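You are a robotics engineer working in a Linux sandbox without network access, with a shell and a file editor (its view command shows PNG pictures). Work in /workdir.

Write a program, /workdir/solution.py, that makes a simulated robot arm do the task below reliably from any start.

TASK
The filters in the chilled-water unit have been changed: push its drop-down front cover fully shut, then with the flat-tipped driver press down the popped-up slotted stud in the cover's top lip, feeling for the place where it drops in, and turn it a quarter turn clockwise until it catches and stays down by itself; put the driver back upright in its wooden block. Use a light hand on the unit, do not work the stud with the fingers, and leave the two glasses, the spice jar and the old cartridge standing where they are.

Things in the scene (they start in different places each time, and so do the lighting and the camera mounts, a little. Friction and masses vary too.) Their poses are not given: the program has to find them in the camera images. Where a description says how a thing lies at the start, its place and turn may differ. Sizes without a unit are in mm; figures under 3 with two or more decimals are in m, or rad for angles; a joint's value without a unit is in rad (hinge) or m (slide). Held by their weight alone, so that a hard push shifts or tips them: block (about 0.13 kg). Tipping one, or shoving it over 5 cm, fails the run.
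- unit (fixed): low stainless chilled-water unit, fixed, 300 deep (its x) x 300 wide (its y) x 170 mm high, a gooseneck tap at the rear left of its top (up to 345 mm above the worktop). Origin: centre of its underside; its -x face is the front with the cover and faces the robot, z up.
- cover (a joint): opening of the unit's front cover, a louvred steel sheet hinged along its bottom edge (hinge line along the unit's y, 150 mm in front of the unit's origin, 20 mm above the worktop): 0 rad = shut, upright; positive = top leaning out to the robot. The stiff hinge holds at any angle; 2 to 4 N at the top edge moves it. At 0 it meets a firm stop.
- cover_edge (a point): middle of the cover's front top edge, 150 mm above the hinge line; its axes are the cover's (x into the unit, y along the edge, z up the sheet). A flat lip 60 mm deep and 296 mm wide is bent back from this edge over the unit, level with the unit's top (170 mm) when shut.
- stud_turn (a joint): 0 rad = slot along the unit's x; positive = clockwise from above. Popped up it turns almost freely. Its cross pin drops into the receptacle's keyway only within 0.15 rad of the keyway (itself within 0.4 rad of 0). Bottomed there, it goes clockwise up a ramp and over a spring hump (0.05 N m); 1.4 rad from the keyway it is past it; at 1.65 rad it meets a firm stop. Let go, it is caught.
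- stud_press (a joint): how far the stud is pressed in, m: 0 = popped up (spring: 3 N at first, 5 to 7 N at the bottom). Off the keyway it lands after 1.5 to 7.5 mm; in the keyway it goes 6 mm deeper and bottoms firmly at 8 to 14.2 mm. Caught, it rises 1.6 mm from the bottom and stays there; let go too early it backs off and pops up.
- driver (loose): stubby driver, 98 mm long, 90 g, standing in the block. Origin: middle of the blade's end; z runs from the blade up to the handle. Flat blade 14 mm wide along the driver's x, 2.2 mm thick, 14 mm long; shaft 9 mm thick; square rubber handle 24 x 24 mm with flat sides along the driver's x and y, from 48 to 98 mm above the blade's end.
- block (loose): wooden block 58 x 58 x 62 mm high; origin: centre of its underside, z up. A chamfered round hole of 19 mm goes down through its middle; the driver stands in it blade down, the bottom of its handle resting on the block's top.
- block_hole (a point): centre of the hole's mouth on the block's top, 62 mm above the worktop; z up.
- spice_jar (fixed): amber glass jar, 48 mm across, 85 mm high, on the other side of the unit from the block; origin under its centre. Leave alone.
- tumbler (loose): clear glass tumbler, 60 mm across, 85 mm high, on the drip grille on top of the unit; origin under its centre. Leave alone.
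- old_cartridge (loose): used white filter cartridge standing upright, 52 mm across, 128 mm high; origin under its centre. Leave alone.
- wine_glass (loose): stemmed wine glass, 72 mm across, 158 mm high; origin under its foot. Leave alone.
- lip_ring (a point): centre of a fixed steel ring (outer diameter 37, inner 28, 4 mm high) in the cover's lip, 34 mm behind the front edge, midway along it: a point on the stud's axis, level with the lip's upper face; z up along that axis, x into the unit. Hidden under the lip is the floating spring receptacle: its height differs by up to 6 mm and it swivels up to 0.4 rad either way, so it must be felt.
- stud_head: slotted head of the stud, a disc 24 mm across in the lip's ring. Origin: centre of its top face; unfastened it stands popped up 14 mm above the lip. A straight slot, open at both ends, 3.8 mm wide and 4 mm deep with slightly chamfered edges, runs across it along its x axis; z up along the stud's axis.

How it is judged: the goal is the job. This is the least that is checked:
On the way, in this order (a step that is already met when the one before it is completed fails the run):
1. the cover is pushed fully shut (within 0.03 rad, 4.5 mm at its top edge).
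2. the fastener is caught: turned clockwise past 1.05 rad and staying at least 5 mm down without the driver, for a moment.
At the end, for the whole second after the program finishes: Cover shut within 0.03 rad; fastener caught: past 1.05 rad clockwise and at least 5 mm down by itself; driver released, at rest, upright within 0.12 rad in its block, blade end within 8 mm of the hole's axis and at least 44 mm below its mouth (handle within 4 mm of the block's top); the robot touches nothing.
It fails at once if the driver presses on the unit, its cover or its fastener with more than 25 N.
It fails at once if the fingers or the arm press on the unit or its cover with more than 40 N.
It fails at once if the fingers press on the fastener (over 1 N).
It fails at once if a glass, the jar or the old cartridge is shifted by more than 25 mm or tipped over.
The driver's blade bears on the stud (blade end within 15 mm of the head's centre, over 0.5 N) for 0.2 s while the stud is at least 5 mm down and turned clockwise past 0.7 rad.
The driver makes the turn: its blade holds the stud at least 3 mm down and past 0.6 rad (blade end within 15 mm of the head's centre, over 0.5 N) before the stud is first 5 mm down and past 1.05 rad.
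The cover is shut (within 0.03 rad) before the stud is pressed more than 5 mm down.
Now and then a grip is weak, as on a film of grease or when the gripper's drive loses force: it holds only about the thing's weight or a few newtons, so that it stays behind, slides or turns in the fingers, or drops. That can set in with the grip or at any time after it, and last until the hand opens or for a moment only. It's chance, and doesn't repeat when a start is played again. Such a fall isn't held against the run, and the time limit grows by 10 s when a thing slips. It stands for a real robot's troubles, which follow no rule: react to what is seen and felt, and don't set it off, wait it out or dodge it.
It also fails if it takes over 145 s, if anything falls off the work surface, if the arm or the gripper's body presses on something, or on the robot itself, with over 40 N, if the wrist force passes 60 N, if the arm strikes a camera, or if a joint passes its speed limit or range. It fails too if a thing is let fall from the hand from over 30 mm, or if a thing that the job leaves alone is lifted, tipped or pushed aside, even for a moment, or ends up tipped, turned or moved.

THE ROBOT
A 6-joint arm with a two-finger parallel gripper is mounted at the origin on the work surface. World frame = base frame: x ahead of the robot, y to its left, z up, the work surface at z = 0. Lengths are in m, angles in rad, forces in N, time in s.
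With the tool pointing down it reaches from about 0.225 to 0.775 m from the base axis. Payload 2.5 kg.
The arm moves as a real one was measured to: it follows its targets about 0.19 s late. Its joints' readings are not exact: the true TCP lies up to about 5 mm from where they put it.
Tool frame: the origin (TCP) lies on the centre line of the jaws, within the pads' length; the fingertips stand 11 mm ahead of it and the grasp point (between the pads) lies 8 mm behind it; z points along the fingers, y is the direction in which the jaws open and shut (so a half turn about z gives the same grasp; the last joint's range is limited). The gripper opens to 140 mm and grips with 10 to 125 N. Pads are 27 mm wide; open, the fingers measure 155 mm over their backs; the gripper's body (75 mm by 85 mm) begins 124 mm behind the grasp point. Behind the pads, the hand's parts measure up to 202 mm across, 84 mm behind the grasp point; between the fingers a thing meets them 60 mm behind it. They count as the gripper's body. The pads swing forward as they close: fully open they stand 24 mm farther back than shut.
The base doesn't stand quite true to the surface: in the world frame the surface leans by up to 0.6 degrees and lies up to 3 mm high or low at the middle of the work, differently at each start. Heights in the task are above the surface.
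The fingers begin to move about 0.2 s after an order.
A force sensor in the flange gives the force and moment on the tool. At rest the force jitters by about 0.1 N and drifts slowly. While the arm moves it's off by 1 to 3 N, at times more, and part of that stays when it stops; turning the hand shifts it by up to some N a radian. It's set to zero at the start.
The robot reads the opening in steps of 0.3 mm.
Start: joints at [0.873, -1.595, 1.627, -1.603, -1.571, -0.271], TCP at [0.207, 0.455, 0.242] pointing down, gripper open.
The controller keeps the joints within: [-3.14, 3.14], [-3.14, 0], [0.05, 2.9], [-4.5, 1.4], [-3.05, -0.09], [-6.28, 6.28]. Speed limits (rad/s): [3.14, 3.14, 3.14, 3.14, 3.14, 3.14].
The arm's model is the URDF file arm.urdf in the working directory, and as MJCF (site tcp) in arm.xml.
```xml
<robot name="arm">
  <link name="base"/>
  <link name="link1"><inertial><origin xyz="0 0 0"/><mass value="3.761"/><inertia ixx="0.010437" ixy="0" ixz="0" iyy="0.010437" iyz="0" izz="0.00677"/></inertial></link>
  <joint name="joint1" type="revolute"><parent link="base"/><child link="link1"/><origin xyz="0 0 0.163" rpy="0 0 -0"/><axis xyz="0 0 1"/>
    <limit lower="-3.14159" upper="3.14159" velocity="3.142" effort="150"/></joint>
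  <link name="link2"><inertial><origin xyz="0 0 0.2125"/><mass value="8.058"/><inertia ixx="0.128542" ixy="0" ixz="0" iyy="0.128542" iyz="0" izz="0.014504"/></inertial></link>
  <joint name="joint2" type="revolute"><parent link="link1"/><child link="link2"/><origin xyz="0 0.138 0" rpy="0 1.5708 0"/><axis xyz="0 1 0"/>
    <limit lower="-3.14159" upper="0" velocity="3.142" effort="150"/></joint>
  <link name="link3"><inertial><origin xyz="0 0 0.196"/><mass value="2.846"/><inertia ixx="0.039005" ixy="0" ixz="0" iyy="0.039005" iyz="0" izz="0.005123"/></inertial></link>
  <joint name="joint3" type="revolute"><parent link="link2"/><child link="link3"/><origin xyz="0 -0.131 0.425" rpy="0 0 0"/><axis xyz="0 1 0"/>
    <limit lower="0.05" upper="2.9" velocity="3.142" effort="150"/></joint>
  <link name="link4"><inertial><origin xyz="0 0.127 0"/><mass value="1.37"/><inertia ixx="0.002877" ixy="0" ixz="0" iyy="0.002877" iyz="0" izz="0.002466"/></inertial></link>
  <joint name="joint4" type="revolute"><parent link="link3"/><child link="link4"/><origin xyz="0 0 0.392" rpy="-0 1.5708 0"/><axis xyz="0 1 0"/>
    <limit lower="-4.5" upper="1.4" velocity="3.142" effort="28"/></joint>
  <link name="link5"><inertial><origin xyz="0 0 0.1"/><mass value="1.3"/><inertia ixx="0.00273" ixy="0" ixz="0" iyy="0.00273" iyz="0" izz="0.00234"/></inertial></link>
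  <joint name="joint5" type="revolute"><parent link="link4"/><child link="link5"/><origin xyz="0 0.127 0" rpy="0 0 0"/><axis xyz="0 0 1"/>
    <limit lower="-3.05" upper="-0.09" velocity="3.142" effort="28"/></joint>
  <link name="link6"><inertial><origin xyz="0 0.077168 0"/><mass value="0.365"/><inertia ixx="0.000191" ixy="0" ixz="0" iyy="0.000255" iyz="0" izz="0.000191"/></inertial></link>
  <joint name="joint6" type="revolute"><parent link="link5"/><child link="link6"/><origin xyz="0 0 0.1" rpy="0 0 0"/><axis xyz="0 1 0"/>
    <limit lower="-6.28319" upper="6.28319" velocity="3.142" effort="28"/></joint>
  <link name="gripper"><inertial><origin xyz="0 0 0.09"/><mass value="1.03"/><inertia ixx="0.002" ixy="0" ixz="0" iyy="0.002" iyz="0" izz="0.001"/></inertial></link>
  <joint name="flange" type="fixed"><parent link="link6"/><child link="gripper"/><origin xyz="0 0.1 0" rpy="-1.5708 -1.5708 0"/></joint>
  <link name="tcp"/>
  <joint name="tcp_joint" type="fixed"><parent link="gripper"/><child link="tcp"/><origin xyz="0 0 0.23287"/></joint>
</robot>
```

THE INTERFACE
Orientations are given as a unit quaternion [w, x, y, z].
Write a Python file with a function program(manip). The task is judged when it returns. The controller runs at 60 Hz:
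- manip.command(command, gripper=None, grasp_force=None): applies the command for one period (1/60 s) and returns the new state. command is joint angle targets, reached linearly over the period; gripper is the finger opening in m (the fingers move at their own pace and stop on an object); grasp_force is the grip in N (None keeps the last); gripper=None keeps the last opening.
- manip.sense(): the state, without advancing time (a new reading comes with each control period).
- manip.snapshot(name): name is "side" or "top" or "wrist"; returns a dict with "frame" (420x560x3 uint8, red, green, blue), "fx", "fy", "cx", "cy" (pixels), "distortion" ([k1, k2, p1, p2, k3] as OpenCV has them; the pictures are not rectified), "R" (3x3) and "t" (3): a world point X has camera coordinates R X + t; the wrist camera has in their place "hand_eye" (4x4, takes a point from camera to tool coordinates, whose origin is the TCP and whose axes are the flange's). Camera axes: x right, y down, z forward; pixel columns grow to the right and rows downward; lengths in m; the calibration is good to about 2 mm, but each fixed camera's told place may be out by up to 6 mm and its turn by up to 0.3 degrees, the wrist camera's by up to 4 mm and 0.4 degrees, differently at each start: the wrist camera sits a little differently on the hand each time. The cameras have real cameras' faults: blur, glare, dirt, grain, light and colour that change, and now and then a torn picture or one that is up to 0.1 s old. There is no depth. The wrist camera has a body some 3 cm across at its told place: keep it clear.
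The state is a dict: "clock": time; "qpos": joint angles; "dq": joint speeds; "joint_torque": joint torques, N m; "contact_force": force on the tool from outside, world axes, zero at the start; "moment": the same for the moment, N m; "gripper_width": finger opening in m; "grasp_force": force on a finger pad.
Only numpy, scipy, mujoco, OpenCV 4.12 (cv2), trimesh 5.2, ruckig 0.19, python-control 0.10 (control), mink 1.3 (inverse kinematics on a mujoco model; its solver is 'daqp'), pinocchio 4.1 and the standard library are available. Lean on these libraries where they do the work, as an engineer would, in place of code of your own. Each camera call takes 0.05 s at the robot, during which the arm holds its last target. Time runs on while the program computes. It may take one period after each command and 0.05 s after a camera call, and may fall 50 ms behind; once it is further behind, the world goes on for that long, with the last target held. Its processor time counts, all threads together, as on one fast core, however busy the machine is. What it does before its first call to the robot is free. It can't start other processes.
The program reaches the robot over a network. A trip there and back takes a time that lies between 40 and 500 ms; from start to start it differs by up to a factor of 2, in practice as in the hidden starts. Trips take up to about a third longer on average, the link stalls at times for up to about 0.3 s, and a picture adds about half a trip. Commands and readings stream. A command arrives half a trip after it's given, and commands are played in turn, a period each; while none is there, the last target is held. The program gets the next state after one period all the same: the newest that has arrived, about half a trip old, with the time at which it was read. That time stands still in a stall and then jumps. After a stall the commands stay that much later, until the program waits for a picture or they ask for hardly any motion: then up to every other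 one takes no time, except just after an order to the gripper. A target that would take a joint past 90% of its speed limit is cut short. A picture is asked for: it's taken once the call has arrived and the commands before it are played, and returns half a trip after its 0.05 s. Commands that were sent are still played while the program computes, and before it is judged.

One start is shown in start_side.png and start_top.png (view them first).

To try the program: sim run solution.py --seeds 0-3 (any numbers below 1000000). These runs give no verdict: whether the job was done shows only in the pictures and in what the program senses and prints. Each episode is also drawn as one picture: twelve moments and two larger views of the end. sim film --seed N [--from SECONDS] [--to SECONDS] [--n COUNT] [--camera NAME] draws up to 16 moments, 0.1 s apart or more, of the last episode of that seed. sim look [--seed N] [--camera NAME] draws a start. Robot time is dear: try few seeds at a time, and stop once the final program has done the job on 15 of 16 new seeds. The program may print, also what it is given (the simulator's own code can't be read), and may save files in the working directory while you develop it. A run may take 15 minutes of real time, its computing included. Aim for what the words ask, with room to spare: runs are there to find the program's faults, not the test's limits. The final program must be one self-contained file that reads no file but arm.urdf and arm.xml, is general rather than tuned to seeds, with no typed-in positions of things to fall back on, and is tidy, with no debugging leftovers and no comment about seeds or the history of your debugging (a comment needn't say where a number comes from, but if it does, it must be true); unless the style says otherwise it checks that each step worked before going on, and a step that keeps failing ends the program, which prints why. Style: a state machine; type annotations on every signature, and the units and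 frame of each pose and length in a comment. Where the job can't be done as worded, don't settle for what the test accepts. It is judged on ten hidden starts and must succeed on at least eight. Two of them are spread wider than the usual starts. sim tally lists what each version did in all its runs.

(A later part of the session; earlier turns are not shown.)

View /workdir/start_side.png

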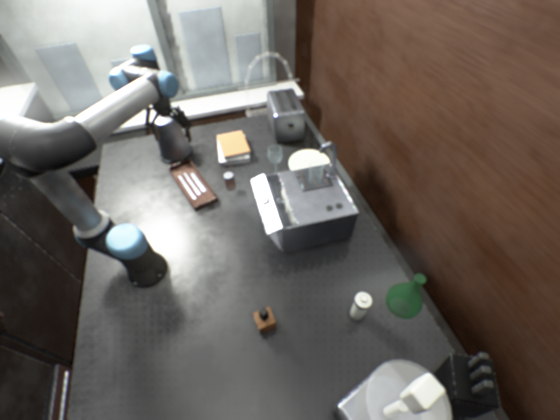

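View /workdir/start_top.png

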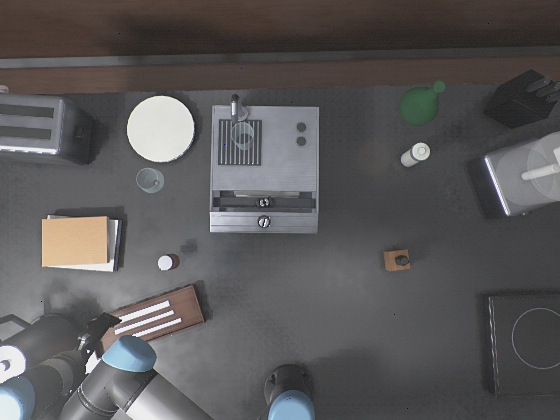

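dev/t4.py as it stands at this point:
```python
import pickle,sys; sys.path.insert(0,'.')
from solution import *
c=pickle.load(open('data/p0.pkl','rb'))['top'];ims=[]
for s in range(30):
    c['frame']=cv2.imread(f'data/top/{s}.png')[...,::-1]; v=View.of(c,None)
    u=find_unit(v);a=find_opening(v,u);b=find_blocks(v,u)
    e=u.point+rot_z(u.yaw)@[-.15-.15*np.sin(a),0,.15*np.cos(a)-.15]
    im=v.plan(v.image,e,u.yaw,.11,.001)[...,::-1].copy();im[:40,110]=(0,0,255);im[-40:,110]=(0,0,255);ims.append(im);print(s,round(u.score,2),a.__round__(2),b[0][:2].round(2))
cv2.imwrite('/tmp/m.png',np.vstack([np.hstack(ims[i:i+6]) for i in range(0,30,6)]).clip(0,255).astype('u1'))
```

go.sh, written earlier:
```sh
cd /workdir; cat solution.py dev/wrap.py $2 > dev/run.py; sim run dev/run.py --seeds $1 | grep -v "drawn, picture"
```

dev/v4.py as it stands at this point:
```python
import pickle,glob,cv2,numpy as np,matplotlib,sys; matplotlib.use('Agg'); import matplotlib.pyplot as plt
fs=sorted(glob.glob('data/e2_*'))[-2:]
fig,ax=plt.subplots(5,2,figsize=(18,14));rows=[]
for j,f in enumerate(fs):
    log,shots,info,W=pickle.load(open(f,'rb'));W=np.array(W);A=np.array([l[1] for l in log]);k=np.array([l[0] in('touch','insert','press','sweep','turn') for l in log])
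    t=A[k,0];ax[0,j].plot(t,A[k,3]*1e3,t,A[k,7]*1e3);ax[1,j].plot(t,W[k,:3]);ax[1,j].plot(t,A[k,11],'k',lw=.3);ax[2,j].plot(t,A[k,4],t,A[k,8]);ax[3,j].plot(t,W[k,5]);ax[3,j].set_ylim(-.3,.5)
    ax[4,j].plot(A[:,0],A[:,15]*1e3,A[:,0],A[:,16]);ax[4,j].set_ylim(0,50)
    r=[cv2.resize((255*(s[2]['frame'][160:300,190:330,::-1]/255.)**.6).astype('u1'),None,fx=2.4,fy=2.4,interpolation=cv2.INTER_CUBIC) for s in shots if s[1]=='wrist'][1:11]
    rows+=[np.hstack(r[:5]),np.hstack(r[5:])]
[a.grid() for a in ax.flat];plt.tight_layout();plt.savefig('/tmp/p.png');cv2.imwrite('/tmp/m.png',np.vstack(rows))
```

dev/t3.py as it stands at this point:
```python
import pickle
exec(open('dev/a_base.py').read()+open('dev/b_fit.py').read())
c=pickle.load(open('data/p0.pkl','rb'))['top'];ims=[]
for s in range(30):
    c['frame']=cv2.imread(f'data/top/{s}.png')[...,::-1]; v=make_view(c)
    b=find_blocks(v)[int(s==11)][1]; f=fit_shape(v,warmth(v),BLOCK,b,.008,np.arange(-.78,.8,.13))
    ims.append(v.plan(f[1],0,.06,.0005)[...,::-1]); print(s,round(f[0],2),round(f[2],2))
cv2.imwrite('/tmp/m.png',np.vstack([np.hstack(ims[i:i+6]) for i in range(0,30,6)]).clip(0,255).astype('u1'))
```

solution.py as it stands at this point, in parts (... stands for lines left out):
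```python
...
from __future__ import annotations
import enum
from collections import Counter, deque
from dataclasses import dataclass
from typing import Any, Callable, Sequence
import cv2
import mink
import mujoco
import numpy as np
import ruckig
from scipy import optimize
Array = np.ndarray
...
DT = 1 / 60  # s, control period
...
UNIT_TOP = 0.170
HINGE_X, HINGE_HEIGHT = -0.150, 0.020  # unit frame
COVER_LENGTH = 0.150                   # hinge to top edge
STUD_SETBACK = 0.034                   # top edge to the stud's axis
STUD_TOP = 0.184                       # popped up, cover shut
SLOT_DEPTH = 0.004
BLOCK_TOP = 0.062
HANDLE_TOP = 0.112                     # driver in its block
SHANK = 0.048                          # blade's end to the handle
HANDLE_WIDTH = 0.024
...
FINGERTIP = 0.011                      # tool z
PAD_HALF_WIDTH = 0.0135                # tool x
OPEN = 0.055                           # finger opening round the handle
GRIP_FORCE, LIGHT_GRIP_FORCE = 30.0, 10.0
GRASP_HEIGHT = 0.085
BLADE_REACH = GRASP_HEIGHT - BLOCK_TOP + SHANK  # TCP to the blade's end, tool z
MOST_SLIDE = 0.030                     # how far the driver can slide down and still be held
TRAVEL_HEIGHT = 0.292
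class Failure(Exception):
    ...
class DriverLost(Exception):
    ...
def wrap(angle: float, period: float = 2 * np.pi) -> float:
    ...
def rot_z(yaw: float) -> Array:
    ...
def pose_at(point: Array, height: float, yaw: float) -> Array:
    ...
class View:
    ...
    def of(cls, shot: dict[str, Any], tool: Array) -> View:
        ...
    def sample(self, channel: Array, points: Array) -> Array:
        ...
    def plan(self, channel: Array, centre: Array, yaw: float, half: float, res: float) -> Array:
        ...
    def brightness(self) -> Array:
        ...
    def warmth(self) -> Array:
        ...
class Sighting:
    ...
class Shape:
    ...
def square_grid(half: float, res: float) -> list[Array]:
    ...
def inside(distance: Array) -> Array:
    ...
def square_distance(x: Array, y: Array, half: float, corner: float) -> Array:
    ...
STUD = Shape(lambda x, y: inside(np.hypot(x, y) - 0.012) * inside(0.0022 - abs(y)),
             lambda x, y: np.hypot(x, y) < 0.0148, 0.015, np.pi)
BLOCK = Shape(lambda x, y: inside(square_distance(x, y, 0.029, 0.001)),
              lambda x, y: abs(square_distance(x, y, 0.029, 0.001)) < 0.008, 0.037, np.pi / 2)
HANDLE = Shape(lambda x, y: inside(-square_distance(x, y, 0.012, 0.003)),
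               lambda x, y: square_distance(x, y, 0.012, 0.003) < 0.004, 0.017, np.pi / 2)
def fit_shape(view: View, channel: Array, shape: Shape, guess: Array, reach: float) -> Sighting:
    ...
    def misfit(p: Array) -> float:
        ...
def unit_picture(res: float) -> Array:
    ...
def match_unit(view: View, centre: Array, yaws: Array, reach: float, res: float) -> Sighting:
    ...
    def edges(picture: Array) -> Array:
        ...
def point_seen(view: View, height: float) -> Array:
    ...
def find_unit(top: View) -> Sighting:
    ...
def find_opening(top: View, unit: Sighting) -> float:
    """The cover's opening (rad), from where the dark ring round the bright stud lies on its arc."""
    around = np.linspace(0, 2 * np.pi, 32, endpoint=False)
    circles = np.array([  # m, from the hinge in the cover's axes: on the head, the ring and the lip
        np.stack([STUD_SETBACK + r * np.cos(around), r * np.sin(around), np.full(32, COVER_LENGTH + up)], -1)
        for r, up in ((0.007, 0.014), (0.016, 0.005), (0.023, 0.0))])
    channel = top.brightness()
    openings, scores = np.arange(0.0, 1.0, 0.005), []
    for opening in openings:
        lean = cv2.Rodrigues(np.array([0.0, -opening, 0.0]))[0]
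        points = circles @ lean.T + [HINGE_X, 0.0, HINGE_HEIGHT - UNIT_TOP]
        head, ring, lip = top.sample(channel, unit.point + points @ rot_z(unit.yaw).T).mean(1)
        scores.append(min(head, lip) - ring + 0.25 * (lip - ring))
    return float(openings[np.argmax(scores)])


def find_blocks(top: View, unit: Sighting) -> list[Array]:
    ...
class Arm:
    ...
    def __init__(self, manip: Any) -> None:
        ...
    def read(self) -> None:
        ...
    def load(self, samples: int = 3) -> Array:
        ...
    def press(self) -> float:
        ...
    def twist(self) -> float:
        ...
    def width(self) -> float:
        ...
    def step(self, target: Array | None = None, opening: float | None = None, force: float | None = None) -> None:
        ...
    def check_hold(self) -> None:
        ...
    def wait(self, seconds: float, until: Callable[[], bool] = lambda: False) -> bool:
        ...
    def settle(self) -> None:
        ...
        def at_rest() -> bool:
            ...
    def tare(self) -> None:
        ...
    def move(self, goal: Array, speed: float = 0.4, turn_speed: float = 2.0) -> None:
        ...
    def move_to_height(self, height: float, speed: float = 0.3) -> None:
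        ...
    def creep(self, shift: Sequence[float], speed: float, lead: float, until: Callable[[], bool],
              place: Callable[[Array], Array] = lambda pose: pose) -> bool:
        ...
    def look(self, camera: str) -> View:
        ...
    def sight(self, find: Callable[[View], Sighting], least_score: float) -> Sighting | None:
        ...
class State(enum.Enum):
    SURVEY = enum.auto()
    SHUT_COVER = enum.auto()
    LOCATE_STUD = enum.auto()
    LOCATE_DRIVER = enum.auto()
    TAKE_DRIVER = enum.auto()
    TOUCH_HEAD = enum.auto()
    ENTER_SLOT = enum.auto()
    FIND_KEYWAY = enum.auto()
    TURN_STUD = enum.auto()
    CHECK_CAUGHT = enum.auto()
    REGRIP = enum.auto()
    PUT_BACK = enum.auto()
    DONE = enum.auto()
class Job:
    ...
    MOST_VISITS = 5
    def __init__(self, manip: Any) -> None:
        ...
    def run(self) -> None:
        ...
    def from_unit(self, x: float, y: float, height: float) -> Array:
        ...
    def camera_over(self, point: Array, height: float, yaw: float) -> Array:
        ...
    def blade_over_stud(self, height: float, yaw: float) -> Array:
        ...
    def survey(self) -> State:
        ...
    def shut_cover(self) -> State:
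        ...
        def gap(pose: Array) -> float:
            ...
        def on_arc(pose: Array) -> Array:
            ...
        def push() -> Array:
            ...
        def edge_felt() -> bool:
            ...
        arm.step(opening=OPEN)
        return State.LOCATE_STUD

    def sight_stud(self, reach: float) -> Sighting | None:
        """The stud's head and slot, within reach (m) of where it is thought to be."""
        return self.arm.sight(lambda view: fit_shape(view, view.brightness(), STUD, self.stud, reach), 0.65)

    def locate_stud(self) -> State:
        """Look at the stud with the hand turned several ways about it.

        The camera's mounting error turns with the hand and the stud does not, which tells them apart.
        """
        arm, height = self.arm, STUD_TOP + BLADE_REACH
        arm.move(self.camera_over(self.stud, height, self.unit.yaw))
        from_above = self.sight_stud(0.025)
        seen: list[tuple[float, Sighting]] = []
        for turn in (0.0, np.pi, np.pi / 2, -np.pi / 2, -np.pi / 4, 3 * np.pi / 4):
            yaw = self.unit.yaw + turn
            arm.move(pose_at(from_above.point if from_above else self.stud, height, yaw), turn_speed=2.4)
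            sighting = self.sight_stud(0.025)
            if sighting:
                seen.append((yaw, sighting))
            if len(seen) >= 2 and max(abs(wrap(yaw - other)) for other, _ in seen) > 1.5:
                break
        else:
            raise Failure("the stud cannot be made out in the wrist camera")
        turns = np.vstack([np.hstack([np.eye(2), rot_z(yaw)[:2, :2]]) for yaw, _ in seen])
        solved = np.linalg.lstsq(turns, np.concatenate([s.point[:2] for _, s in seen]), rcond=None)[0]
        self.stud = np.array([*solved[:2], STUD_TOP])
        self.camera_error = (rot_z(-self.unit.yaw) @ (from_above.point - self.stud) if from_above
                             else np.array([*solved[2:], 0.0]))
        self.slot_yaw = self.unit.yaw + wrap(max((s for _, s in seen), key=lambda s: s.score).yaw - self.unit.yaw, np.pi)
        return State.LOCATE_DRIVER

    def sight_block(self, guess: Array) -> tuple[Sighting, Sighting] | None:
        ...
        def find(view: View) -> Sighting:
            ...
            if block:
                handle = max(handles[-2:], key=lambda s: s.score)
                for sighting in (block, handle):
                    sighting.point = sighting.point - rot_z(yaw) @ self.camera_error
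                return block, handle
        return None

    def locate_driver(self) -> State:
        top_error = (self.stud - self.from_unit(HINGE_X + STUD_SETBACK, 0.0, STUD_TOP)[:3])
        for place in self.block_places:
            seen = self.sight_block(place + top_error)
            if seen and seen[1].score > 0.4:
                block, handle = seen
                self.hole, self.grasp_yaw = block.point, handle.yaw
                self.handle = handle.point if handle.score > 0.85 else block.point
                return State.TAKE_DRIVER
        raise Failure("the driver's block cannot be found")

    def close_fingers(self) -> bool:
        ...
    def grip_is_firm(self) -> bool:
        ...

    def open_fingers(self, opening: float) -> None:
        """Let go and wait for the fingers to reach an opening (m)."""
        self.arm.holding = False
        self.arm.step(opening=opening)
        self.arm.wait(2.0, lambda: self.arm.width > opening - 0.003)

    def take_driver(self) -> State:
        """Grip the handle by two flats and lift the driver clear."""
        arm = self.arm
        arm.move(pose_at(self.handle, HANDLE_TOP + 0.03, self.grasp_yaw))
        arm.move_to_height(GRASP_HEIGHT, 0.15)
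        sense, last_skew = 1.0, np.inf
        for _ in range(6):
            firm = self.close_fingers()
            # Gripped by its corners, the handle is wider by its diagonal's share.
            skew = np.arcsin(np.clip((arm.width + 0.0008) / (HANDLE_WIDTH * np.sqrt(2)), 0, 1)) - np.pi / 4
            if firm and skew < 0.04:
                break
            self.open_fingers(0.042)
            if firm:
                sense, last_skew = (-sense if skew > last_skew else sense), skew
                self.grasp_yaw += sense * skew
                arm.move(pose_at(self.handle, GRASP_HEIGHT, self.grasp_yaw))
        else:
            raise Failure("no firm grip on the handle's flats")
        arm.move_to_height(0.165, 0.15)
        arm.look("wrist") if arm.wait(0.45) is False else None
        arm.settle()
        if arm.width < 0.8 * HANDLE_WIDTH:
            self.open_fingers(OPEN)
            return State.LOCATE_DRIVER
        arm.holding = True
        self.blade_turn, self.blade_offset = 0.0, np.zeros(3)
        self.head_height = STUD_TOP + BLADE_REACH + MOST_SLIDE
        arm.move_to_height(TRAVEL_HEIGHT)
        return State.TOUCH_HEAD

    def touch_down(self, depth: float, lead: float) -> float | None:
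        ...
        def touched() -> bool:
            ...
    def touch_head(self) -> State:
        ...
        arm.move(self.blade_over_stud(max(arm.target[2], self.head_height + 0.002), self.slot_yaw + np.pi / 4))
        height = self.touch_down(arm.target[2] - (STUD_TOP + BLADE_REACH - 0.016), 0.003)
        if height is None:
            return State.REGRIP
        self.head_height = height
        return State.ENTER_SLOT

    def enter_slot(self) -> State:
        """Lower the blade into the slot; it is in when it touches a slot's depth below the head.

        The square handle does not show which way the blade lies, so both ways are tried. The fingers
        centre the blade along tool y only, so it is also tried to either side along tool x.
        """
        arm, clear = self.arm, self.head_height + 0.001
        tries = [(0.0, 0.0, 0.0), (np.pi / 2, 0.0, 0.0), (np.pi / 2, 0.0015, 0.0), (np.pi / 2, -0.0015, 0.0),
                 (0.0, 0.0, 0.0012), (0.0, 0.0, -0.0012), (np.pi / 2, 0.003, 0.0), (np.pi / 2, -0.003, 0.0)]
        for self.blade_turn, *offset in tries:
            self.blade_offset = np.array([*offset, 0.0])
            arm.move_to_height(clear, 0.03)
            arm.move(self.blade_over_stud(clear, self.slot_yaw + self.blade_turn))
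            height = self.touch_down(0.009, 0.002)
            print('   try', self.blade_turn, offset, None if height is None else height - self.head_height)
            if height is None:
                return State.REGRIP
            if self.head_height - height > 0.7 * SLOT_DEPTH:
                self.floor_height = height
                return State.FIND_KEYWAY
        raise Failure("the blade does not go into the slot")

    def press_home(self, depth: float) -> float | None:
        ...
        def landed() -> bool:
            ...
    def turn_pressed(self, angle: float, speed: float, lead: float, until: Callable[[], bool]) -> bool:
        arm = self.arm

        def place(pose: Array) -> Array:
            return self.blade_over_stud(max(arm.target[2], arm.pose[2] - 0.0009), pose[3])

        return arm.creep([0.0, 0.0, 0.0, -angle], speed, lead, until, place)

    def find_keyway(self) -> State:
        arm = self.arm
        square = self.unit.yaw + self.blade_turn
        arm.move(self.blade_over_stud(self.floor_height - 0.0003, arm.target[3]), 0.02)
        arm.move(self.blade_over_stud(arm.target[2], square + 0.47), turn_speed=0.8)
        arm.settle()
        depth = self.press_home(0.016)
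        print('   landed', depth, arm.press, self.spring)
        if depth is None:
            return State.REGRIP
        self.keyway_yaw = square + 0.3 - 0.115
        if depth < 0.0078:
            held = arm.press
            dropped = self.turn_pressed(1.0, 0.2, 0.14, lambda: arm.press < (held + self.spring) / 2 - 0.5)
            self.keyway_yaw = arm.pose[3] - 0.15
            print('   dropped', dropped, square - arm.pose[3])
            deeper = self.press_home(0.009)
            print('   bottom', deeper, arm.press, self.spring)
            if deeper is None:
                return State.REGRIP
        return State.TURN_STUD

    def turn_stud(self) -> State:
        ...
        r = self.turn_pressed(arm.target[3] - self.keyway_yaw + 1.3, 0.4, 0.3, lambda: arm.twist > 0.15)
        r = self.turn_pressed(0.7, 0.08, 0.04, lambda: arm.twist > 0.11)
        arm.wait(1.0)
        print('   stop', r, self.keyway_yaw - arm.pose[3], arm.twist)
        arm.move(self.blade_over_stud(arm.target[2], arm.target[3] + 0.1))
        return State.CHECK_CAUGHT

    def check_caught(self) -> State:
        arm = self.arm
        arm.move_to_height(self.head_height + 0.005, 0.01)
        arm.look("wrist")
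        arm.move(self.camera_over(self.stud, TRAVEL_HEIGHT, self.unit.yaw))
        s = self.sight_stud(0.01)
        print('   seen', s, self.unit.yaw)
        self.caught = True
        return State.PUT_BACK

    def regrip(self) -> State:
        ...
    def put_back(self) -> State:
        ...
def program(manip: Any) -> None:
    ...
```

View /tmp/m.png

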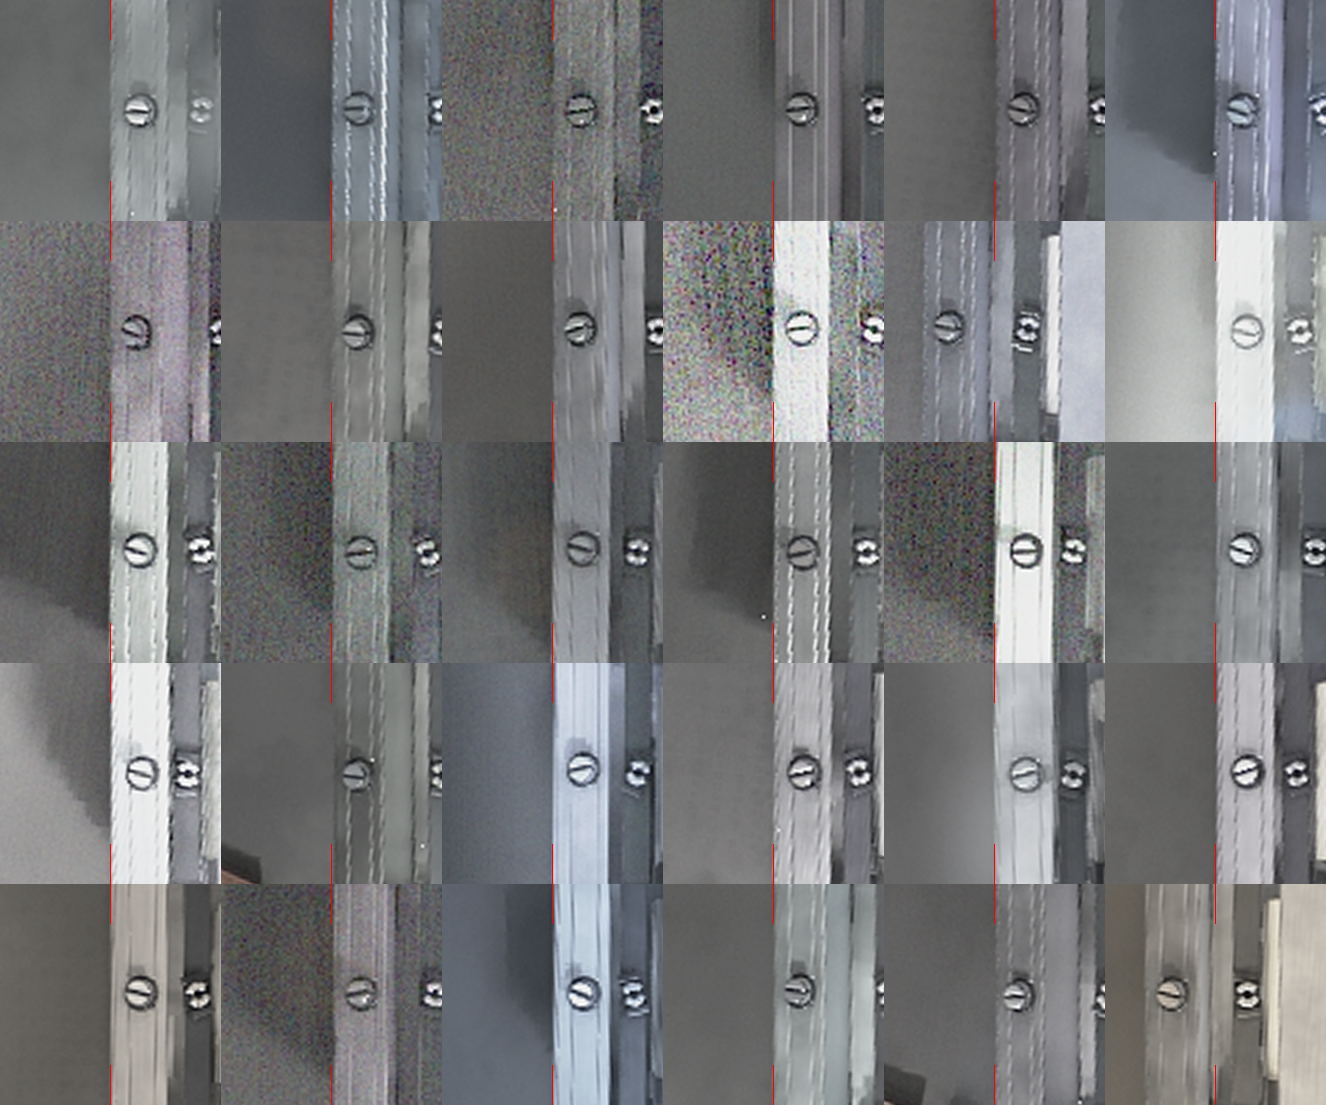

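```bash
cd /workdir; sed -i 's/openings, scores = np.arange(0.0, 1.0, 0.005), \[\]/openings, scores = np.arange(0.14, 1.0, 0.005), []  # nearer 0 the bare receptacle looks much alike/' solution.py; python dev/t4.py | sed -n '11p;30p'; bash dev/go.sh 4-6
cat > dev/plot.py <<'E'
import pickle,glob,os,cv2,numpy as np,matplotlib,sys; matplotlib.use('Agg'); import matplotlib.pyplot as plt
fs=[glob.glob(f'data/r_*{a}*')[0] for a in sys.argv[1:]] if len(sys.argv[1])>2 else sorted(glob.glob('data/r_*'),key=os.path.getmtime)[-int(sys.argv[1]):]
fig,ax=plt.subplots(5,len(fs),figsize=(18,13),squeeze=False)
for j,f in enumerate(fs):
    log,shots,info=pickle.load(open(f,'rb'));A=np.array([l[1] for l in log]);k=np.array([l[0] in('enter_slot','find_keyway','turn_stud','regrip','press_stud') for l in log])
    t=A[k,0];ax[0,j].set_title(f);ax[0,j].plot(t,A[k,3]*1e3,t,A[k,7]*1e3);ax[1,j].plot(t,A[k,9:12]);ax[1,j].set_ylim(-5,20);ax[2,j].plot(t,A[k,4],t,A[k,8]);ax[3,j].plot(t,A[k,14],t,A[k,20],lw=.6);ax[3,j].set_ylim(-.1,.3)
    ax[4,j].plot(A[:,0],A[:,21]*1e3,A[:,0],A[:,22],A[:,0],np.linalg.norm(A[:,15:18],axis=1));ax[4,j].set_ylim(0,45)
[a.grid() for a in ax.flat];plt.tight_layout();plt.savefig('/tmp/p.png')
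E
python dev/plot.py 3
```

View /tmp/p.png

```text
10 0.77 0.51 [ 0.43 -0.27]
29 0.77 0.52 [ 0.43 -0.4 ]
seed 4: ran (88.15 s, 0.71 s of it while the program computed)
  peaks (forces smoothed over 0.04 s; joint_speed as a share of its limit): {'wrist_N': 17.39, 'joint_speed': 0.76}
  printed:
       0.0 s  SURVEY
       0.4 s  SHUT_COVER
      15.1 s  LOCATE_STUD
      22.8 s  LOCATE_DRIVER
      27.5 s  TAKE_DRIVER
      32.9 s  TOUCH_HEAD
      43.4 s  ENTER_SLOT
       try 0.0 [0.0, 0.0] -0.0035930046631448553
      47.4 s  FIND_KEYWAY
       landed 0.0019803808027759385 7.842764655671838 3.104700085897329
       dropped True 0.06965227582689626
       bottom 0.009685149427069334 8.921125227160621 5.152695806343286
      59.9 s  TURN_STUD
       stop False 2.0000043017539952 0.05751890419977437
      75.6 s  CHECK_CAUGHT
       seen Sighting(score=np.float64(0.8976865972718857), point=array([ 0.59823866, -0.02295384,  0.184     ]), yaw=np.float64(1.096985501496512)) -0.12999999999999945
      81.3 s  PUT_BACK
    Stopped: the driver fell
       [log] 711_-35_20638 end 86.5 grasp_yaw 0.25 blade_turn 0.0 open 0.5300000000000004 head 0.2535 camerr [-0.6 -0.   0. ] {'shut_cover': 17.9, 'touch_head': 7.7, 'enter_slot': 8.8, 'find_keyway': 14.5, 'turn_stud': 11.7, 'put_back': 5.3}
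seed 5: ran (100.67 s, 0.81 s of it while the program computed)
  peaks (forces smoothed over 0.04 s; joint_speed as a share of its limit): {'wrist_N': 21.29, 'joint_speed': 0.76}
  printed:
       0.0 s  SURVEY
       0.5 s  SHUT_COVER
      14.8 s  LOCATE_STUD
      22.9 s  LOCATE_DRIVER
      27.7 s  TAKE_DRIVER
      33.2 s  TOUCH_HEAD
      44.1 s  ENTER_SLOT
       try 0.0 [0.0, 0.0] -0.0039813438894039654
      48.3 s  FIND_KEYWAY
       landed 0.003953305324791107 7.812752419126072 3.6781566528197605
       dropped True 0.21443255675035938
       bottom 0.011691861217512261 9.158030870926996 5.615534172766525
      63.3 s  TURN_STUD
       stop False 1.9999196477758066 -0.007430007548952289
      79.3 s  CHECK_CAUGHT
       seen Sighting(score=np.float64(0.9091819066196514), point=array([0.59721122, 0.14304706, 0.184     ]), yaw=np.float64(0.9176021376860604)) -0.06999999999999938
      85.4 s  PUT_BACK
       seated True 0.08535048092875325
       final (Sighting(score=np.float64(0.8288605111220755), point=array([0.42096788, 0.47069008, 0.062     ]), yaw=np.float64(-0.2779069658339377)), Sighting(score=np.float64(0.7271361997279201), point=array([0.42058468, 0.47020343, 0.112     ]), yaw=np.float64(-0.20043844654136245)))
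       [log] 711_141_20609 end 99.0 grasp_yaw -0.2 blade_turn 0.0 open 0.5400000000000004 head 0.2525 camerr [ 1.7 -1.6  0. ] {'shut_cover': 17.1, 'touch_head': 5.7, 'enter_slot': 4.1, 'find_keyway': 13.0, 'turn_stud': 12.8, 'put_back': 24.0}
seed 6: ran (99.8 s, 1.04 s of it while the program computed)
  peaks (forces smoothed over 0.04 s; joint_speed as a share of its limit): {'wrist_N': 24.23, 'joint_speed': 0.76}
  printed:
       0.0 s  SURVEY
       0.5 s  SHUT_COVER
      16.6 s  LOCATE_STUD
      26.0 s  LOCATE_DRIVER
       [sight] 0.75
      31.4 s  TAKE_DRIVER
      37.4 s  TOUCH_HEAD
      50.5 s  ENTER_SLOT
       try 0.0 [0.0, 0.0] -0.003927584940212364
      55.2 s  FIND_KEYWAY
       landed 0.002404207268202263 9.839325689121482 3.2755593509012146
       dropped True -0.11550375156680312
       bottom 0.010129524194523792 10.839664576263067 5.25255679989885
      68.9 s  TURN_STUD
       stop True 1.3399442436528823 0.07822172844820807
      75.2 s  CHECK_CAUGHT
       seen Sighting(score=np.float64(0.9244852463697523), point=array([0.53939562, 0.04741985, 0.184     ]), yaw=np.float64(-1.2264952839525691)) -0.029999999999999326
      81.4 s  PUT_BACK
       seated True 0.08500173508497286
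       [sight] 0.79
       final (Sighting(score=np.float64(0.7893850210862257), point=array([0.36293367, 0.43124252, 0.062     ]), yaw=np.float64(0.33007966731560456)), Sighting(score=np.float64(0.8835183557210318), point=array([0.36198995, 0.43162124, 0.112     ]), yaw=np.float64(0.5334661129708145)))
       [log] 658_47_20613 end 98.0 grasp_yaw 0.5 blade_turn 0.0 open 0.5700000000000004 head 0.2532 camerr [-1.9 -1.4  0. ] {'shut_cover': 17.6, 'touch_head': 6.9, 'enter_slot': 4.3, 'find_keyway': 15.2, 'turn_stud': 16.8, 'put_back': 26.1}
3 run
```

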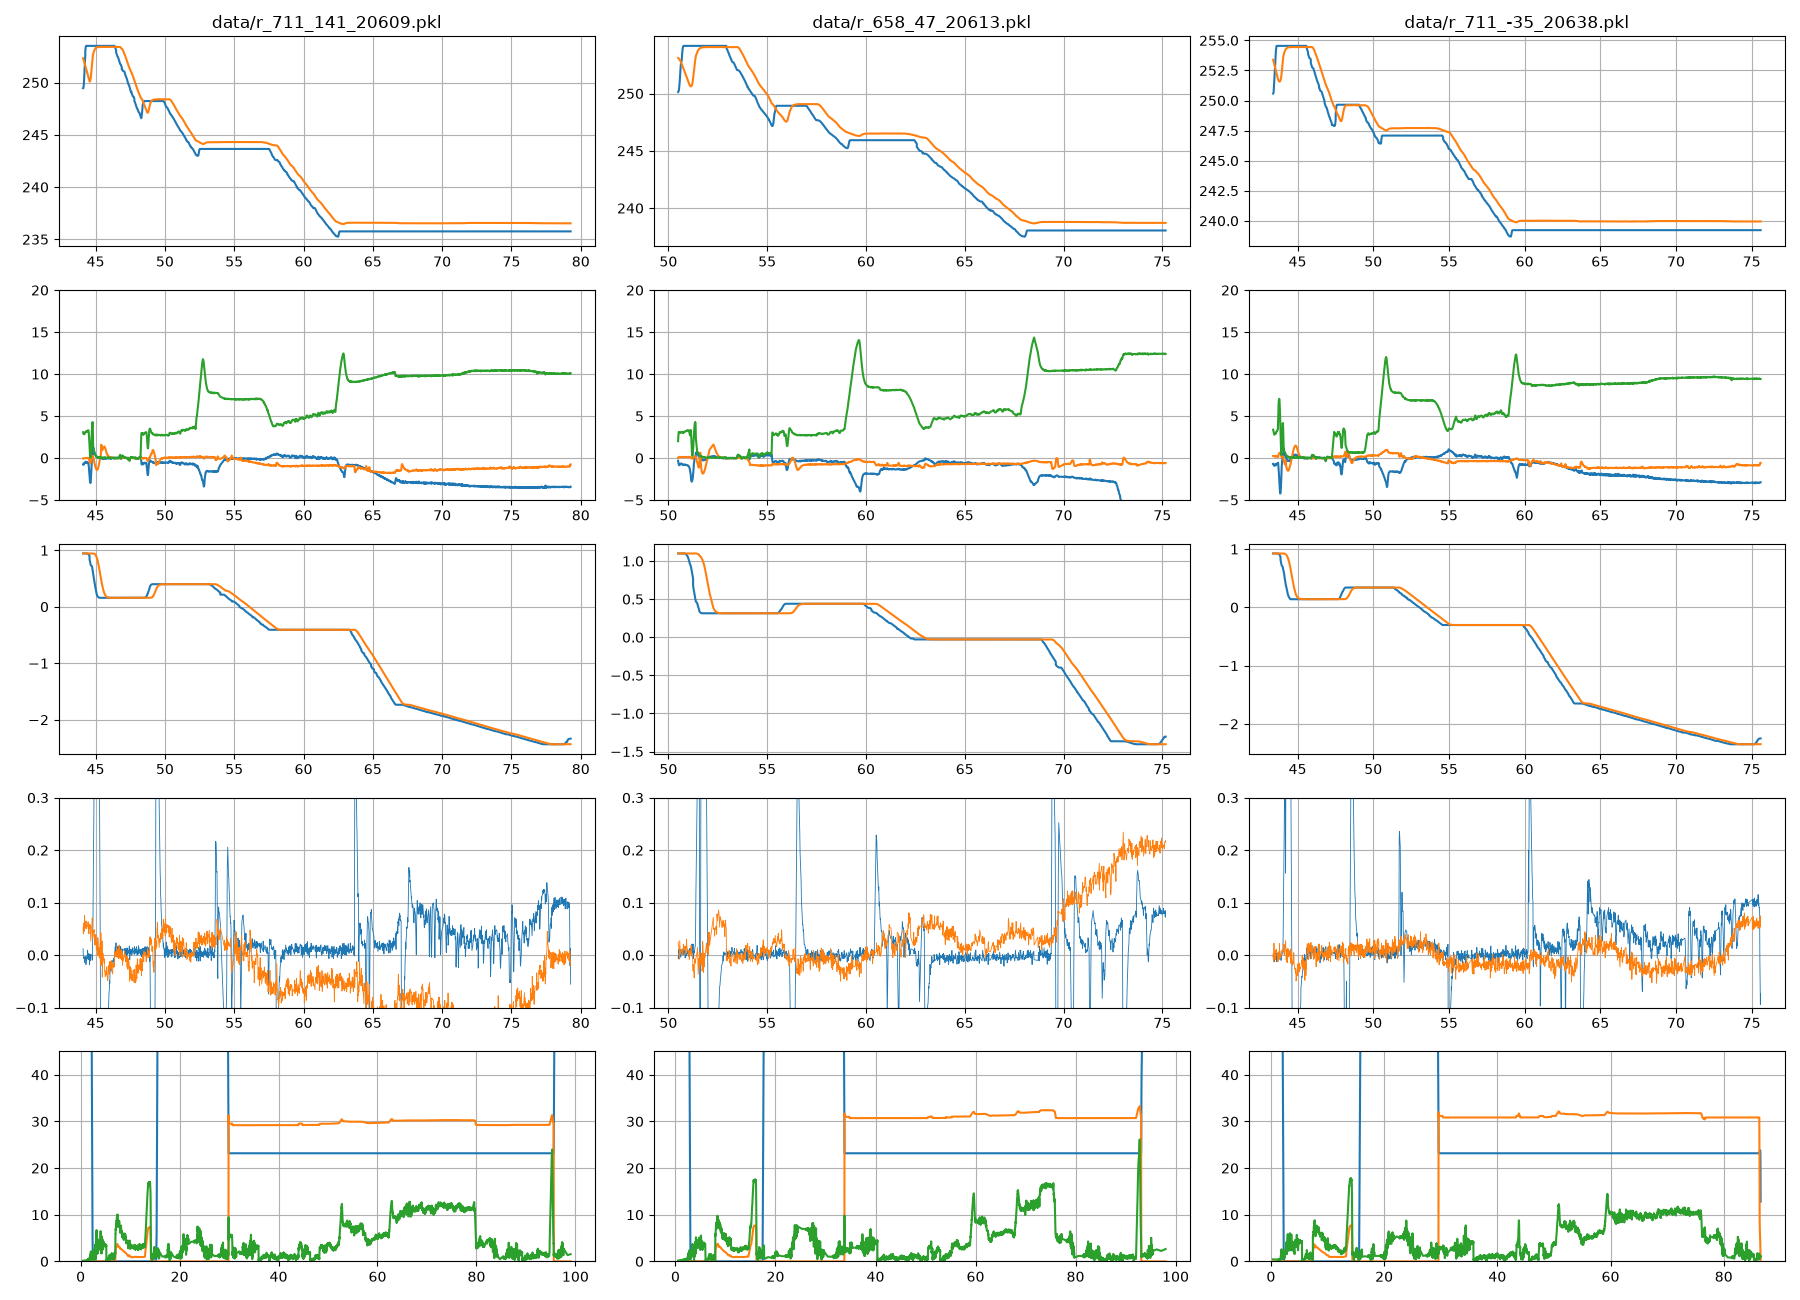

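```bash
cd /workdir; cat > dev/v6.py <<'E'
import pickle,glob,os,cv2,numpy as np,sys,matplotlib; matplotlib.use('Agg'); import matplotlib.pyplot as plt
sys.path.insert(0,'.')
from solution import *
fs=sorted(glob.glob('data/r_*'),key=os.path.getmtime)[-3:];rows=[]
fig,ax=plt.subplots(2,3,figsize=(18,9))
for j,f in enumerate(fs):
    log,shots,info=pickle.load(open(f,'rb'));r=[]
    S=lambda t:[s for s in shots if s[0]==t]
    g=lambda im:(255*(np.clip(im,0,255)/max(im.max(),1))**.6).astype('u1')[...,::-1]
    for s in (S('locate_stud')[0],S('check_caught')[-1]):
        v=View(**s[2]);r.append(g(v.plan(v.image.astype('f4'),info['stud'],info['unit']['yaw'],.05,.05/170)[:340,:340]))
    for s in (S('locate_driver')[0],):
        v=View(**s[2]);r.append(g(v.plan(v.image.astype('f4'),info['hole'],0,.05,.05/170)[:340,:340]))
    for s in (S('take_driver')[0],S('check_caught')[0]):
        r.append(g(cv2.resize(s[2]['image'][190:275,215:300].astype('f4'),(340,340),interpolation=cv2.INTER_CUBIC)))
    rows.append(np.hstack(r))
    A=np.array([l[1] for l in log if l[0] in('find_keyway','turn_stud')]);a=info['unit']['yaw']-A[:,8]
    ax[0,j].plot(a,A[:,11],'.',ms=2);ax[1,j].plot(a,A[:,14],'.',a,A[:,20],'.',ms=2);ax[1,j].set_ylim(-.15,.25);ax[0,j].grid();ax[1,j].grid()
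cv2.imwrite('/tmp/m.png',np.vstack(rows));plt.tight_layout();plt.savefig('/tmp/p.png')
np.set_printoptions(precision=3,suppress=True,linewidth=200)
for l in log[-50::3]: print(l[1][[0,5,6,7,21,22]])
E
python dev/v6.py; ls pics
```

View /tmp/m.png

View /tmp/p.png

```text
[85.717  0.432 -0.383  0.141  0.023 30.858]
[85.767  0.432 -0.383  0.141  0.023 30.858]
[85.817  0.432 -0.383  0.14   0.023 30.857]
[85.867  0.432 -0.383  0.14   0.023 30.857]
[85.917  0.432 -0.383  0.139  0.023 30.857]
[85.925  0.432 -0.383  0.139  0.023 30.857]
[85.95   0.432 -0.383  0.139  0.023 30.857]
[86.     0.432 -0.383  0.138  0.023 30.858]
[86.117  0.432 -0.383  0.137  0.023 30.857]
[86.167  0.432 -0.383  0.137  0.023 30.857]
[86.2    0.432 -0.383  0.136  0.023 30.858]
[86.25   0.432 -0.383  0.136  0.023 30.857]
[86.317  0.432 -0.383  0.135  0.023 22.342]
[86.367  0.432 -0.383  0.134  0.024  7.286]
[86.383  0.432 -0.383  0.134  0.024  6.536]
[86.433  0.432 -0.383  0.134  0.024  4.799]
[86.5    0.432 -0.383  0.133  0.02   0.   ]
film_1_0.png
film_3_1.png
film_3_2.png
film_5_2.png
film_5_3.png
film_8_4.png
film_8_5.png
film_8_6.png
look_1.png
look_2.png
look_3.png
look_4.png
look_5.png
look_6.png
look_7.png
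```

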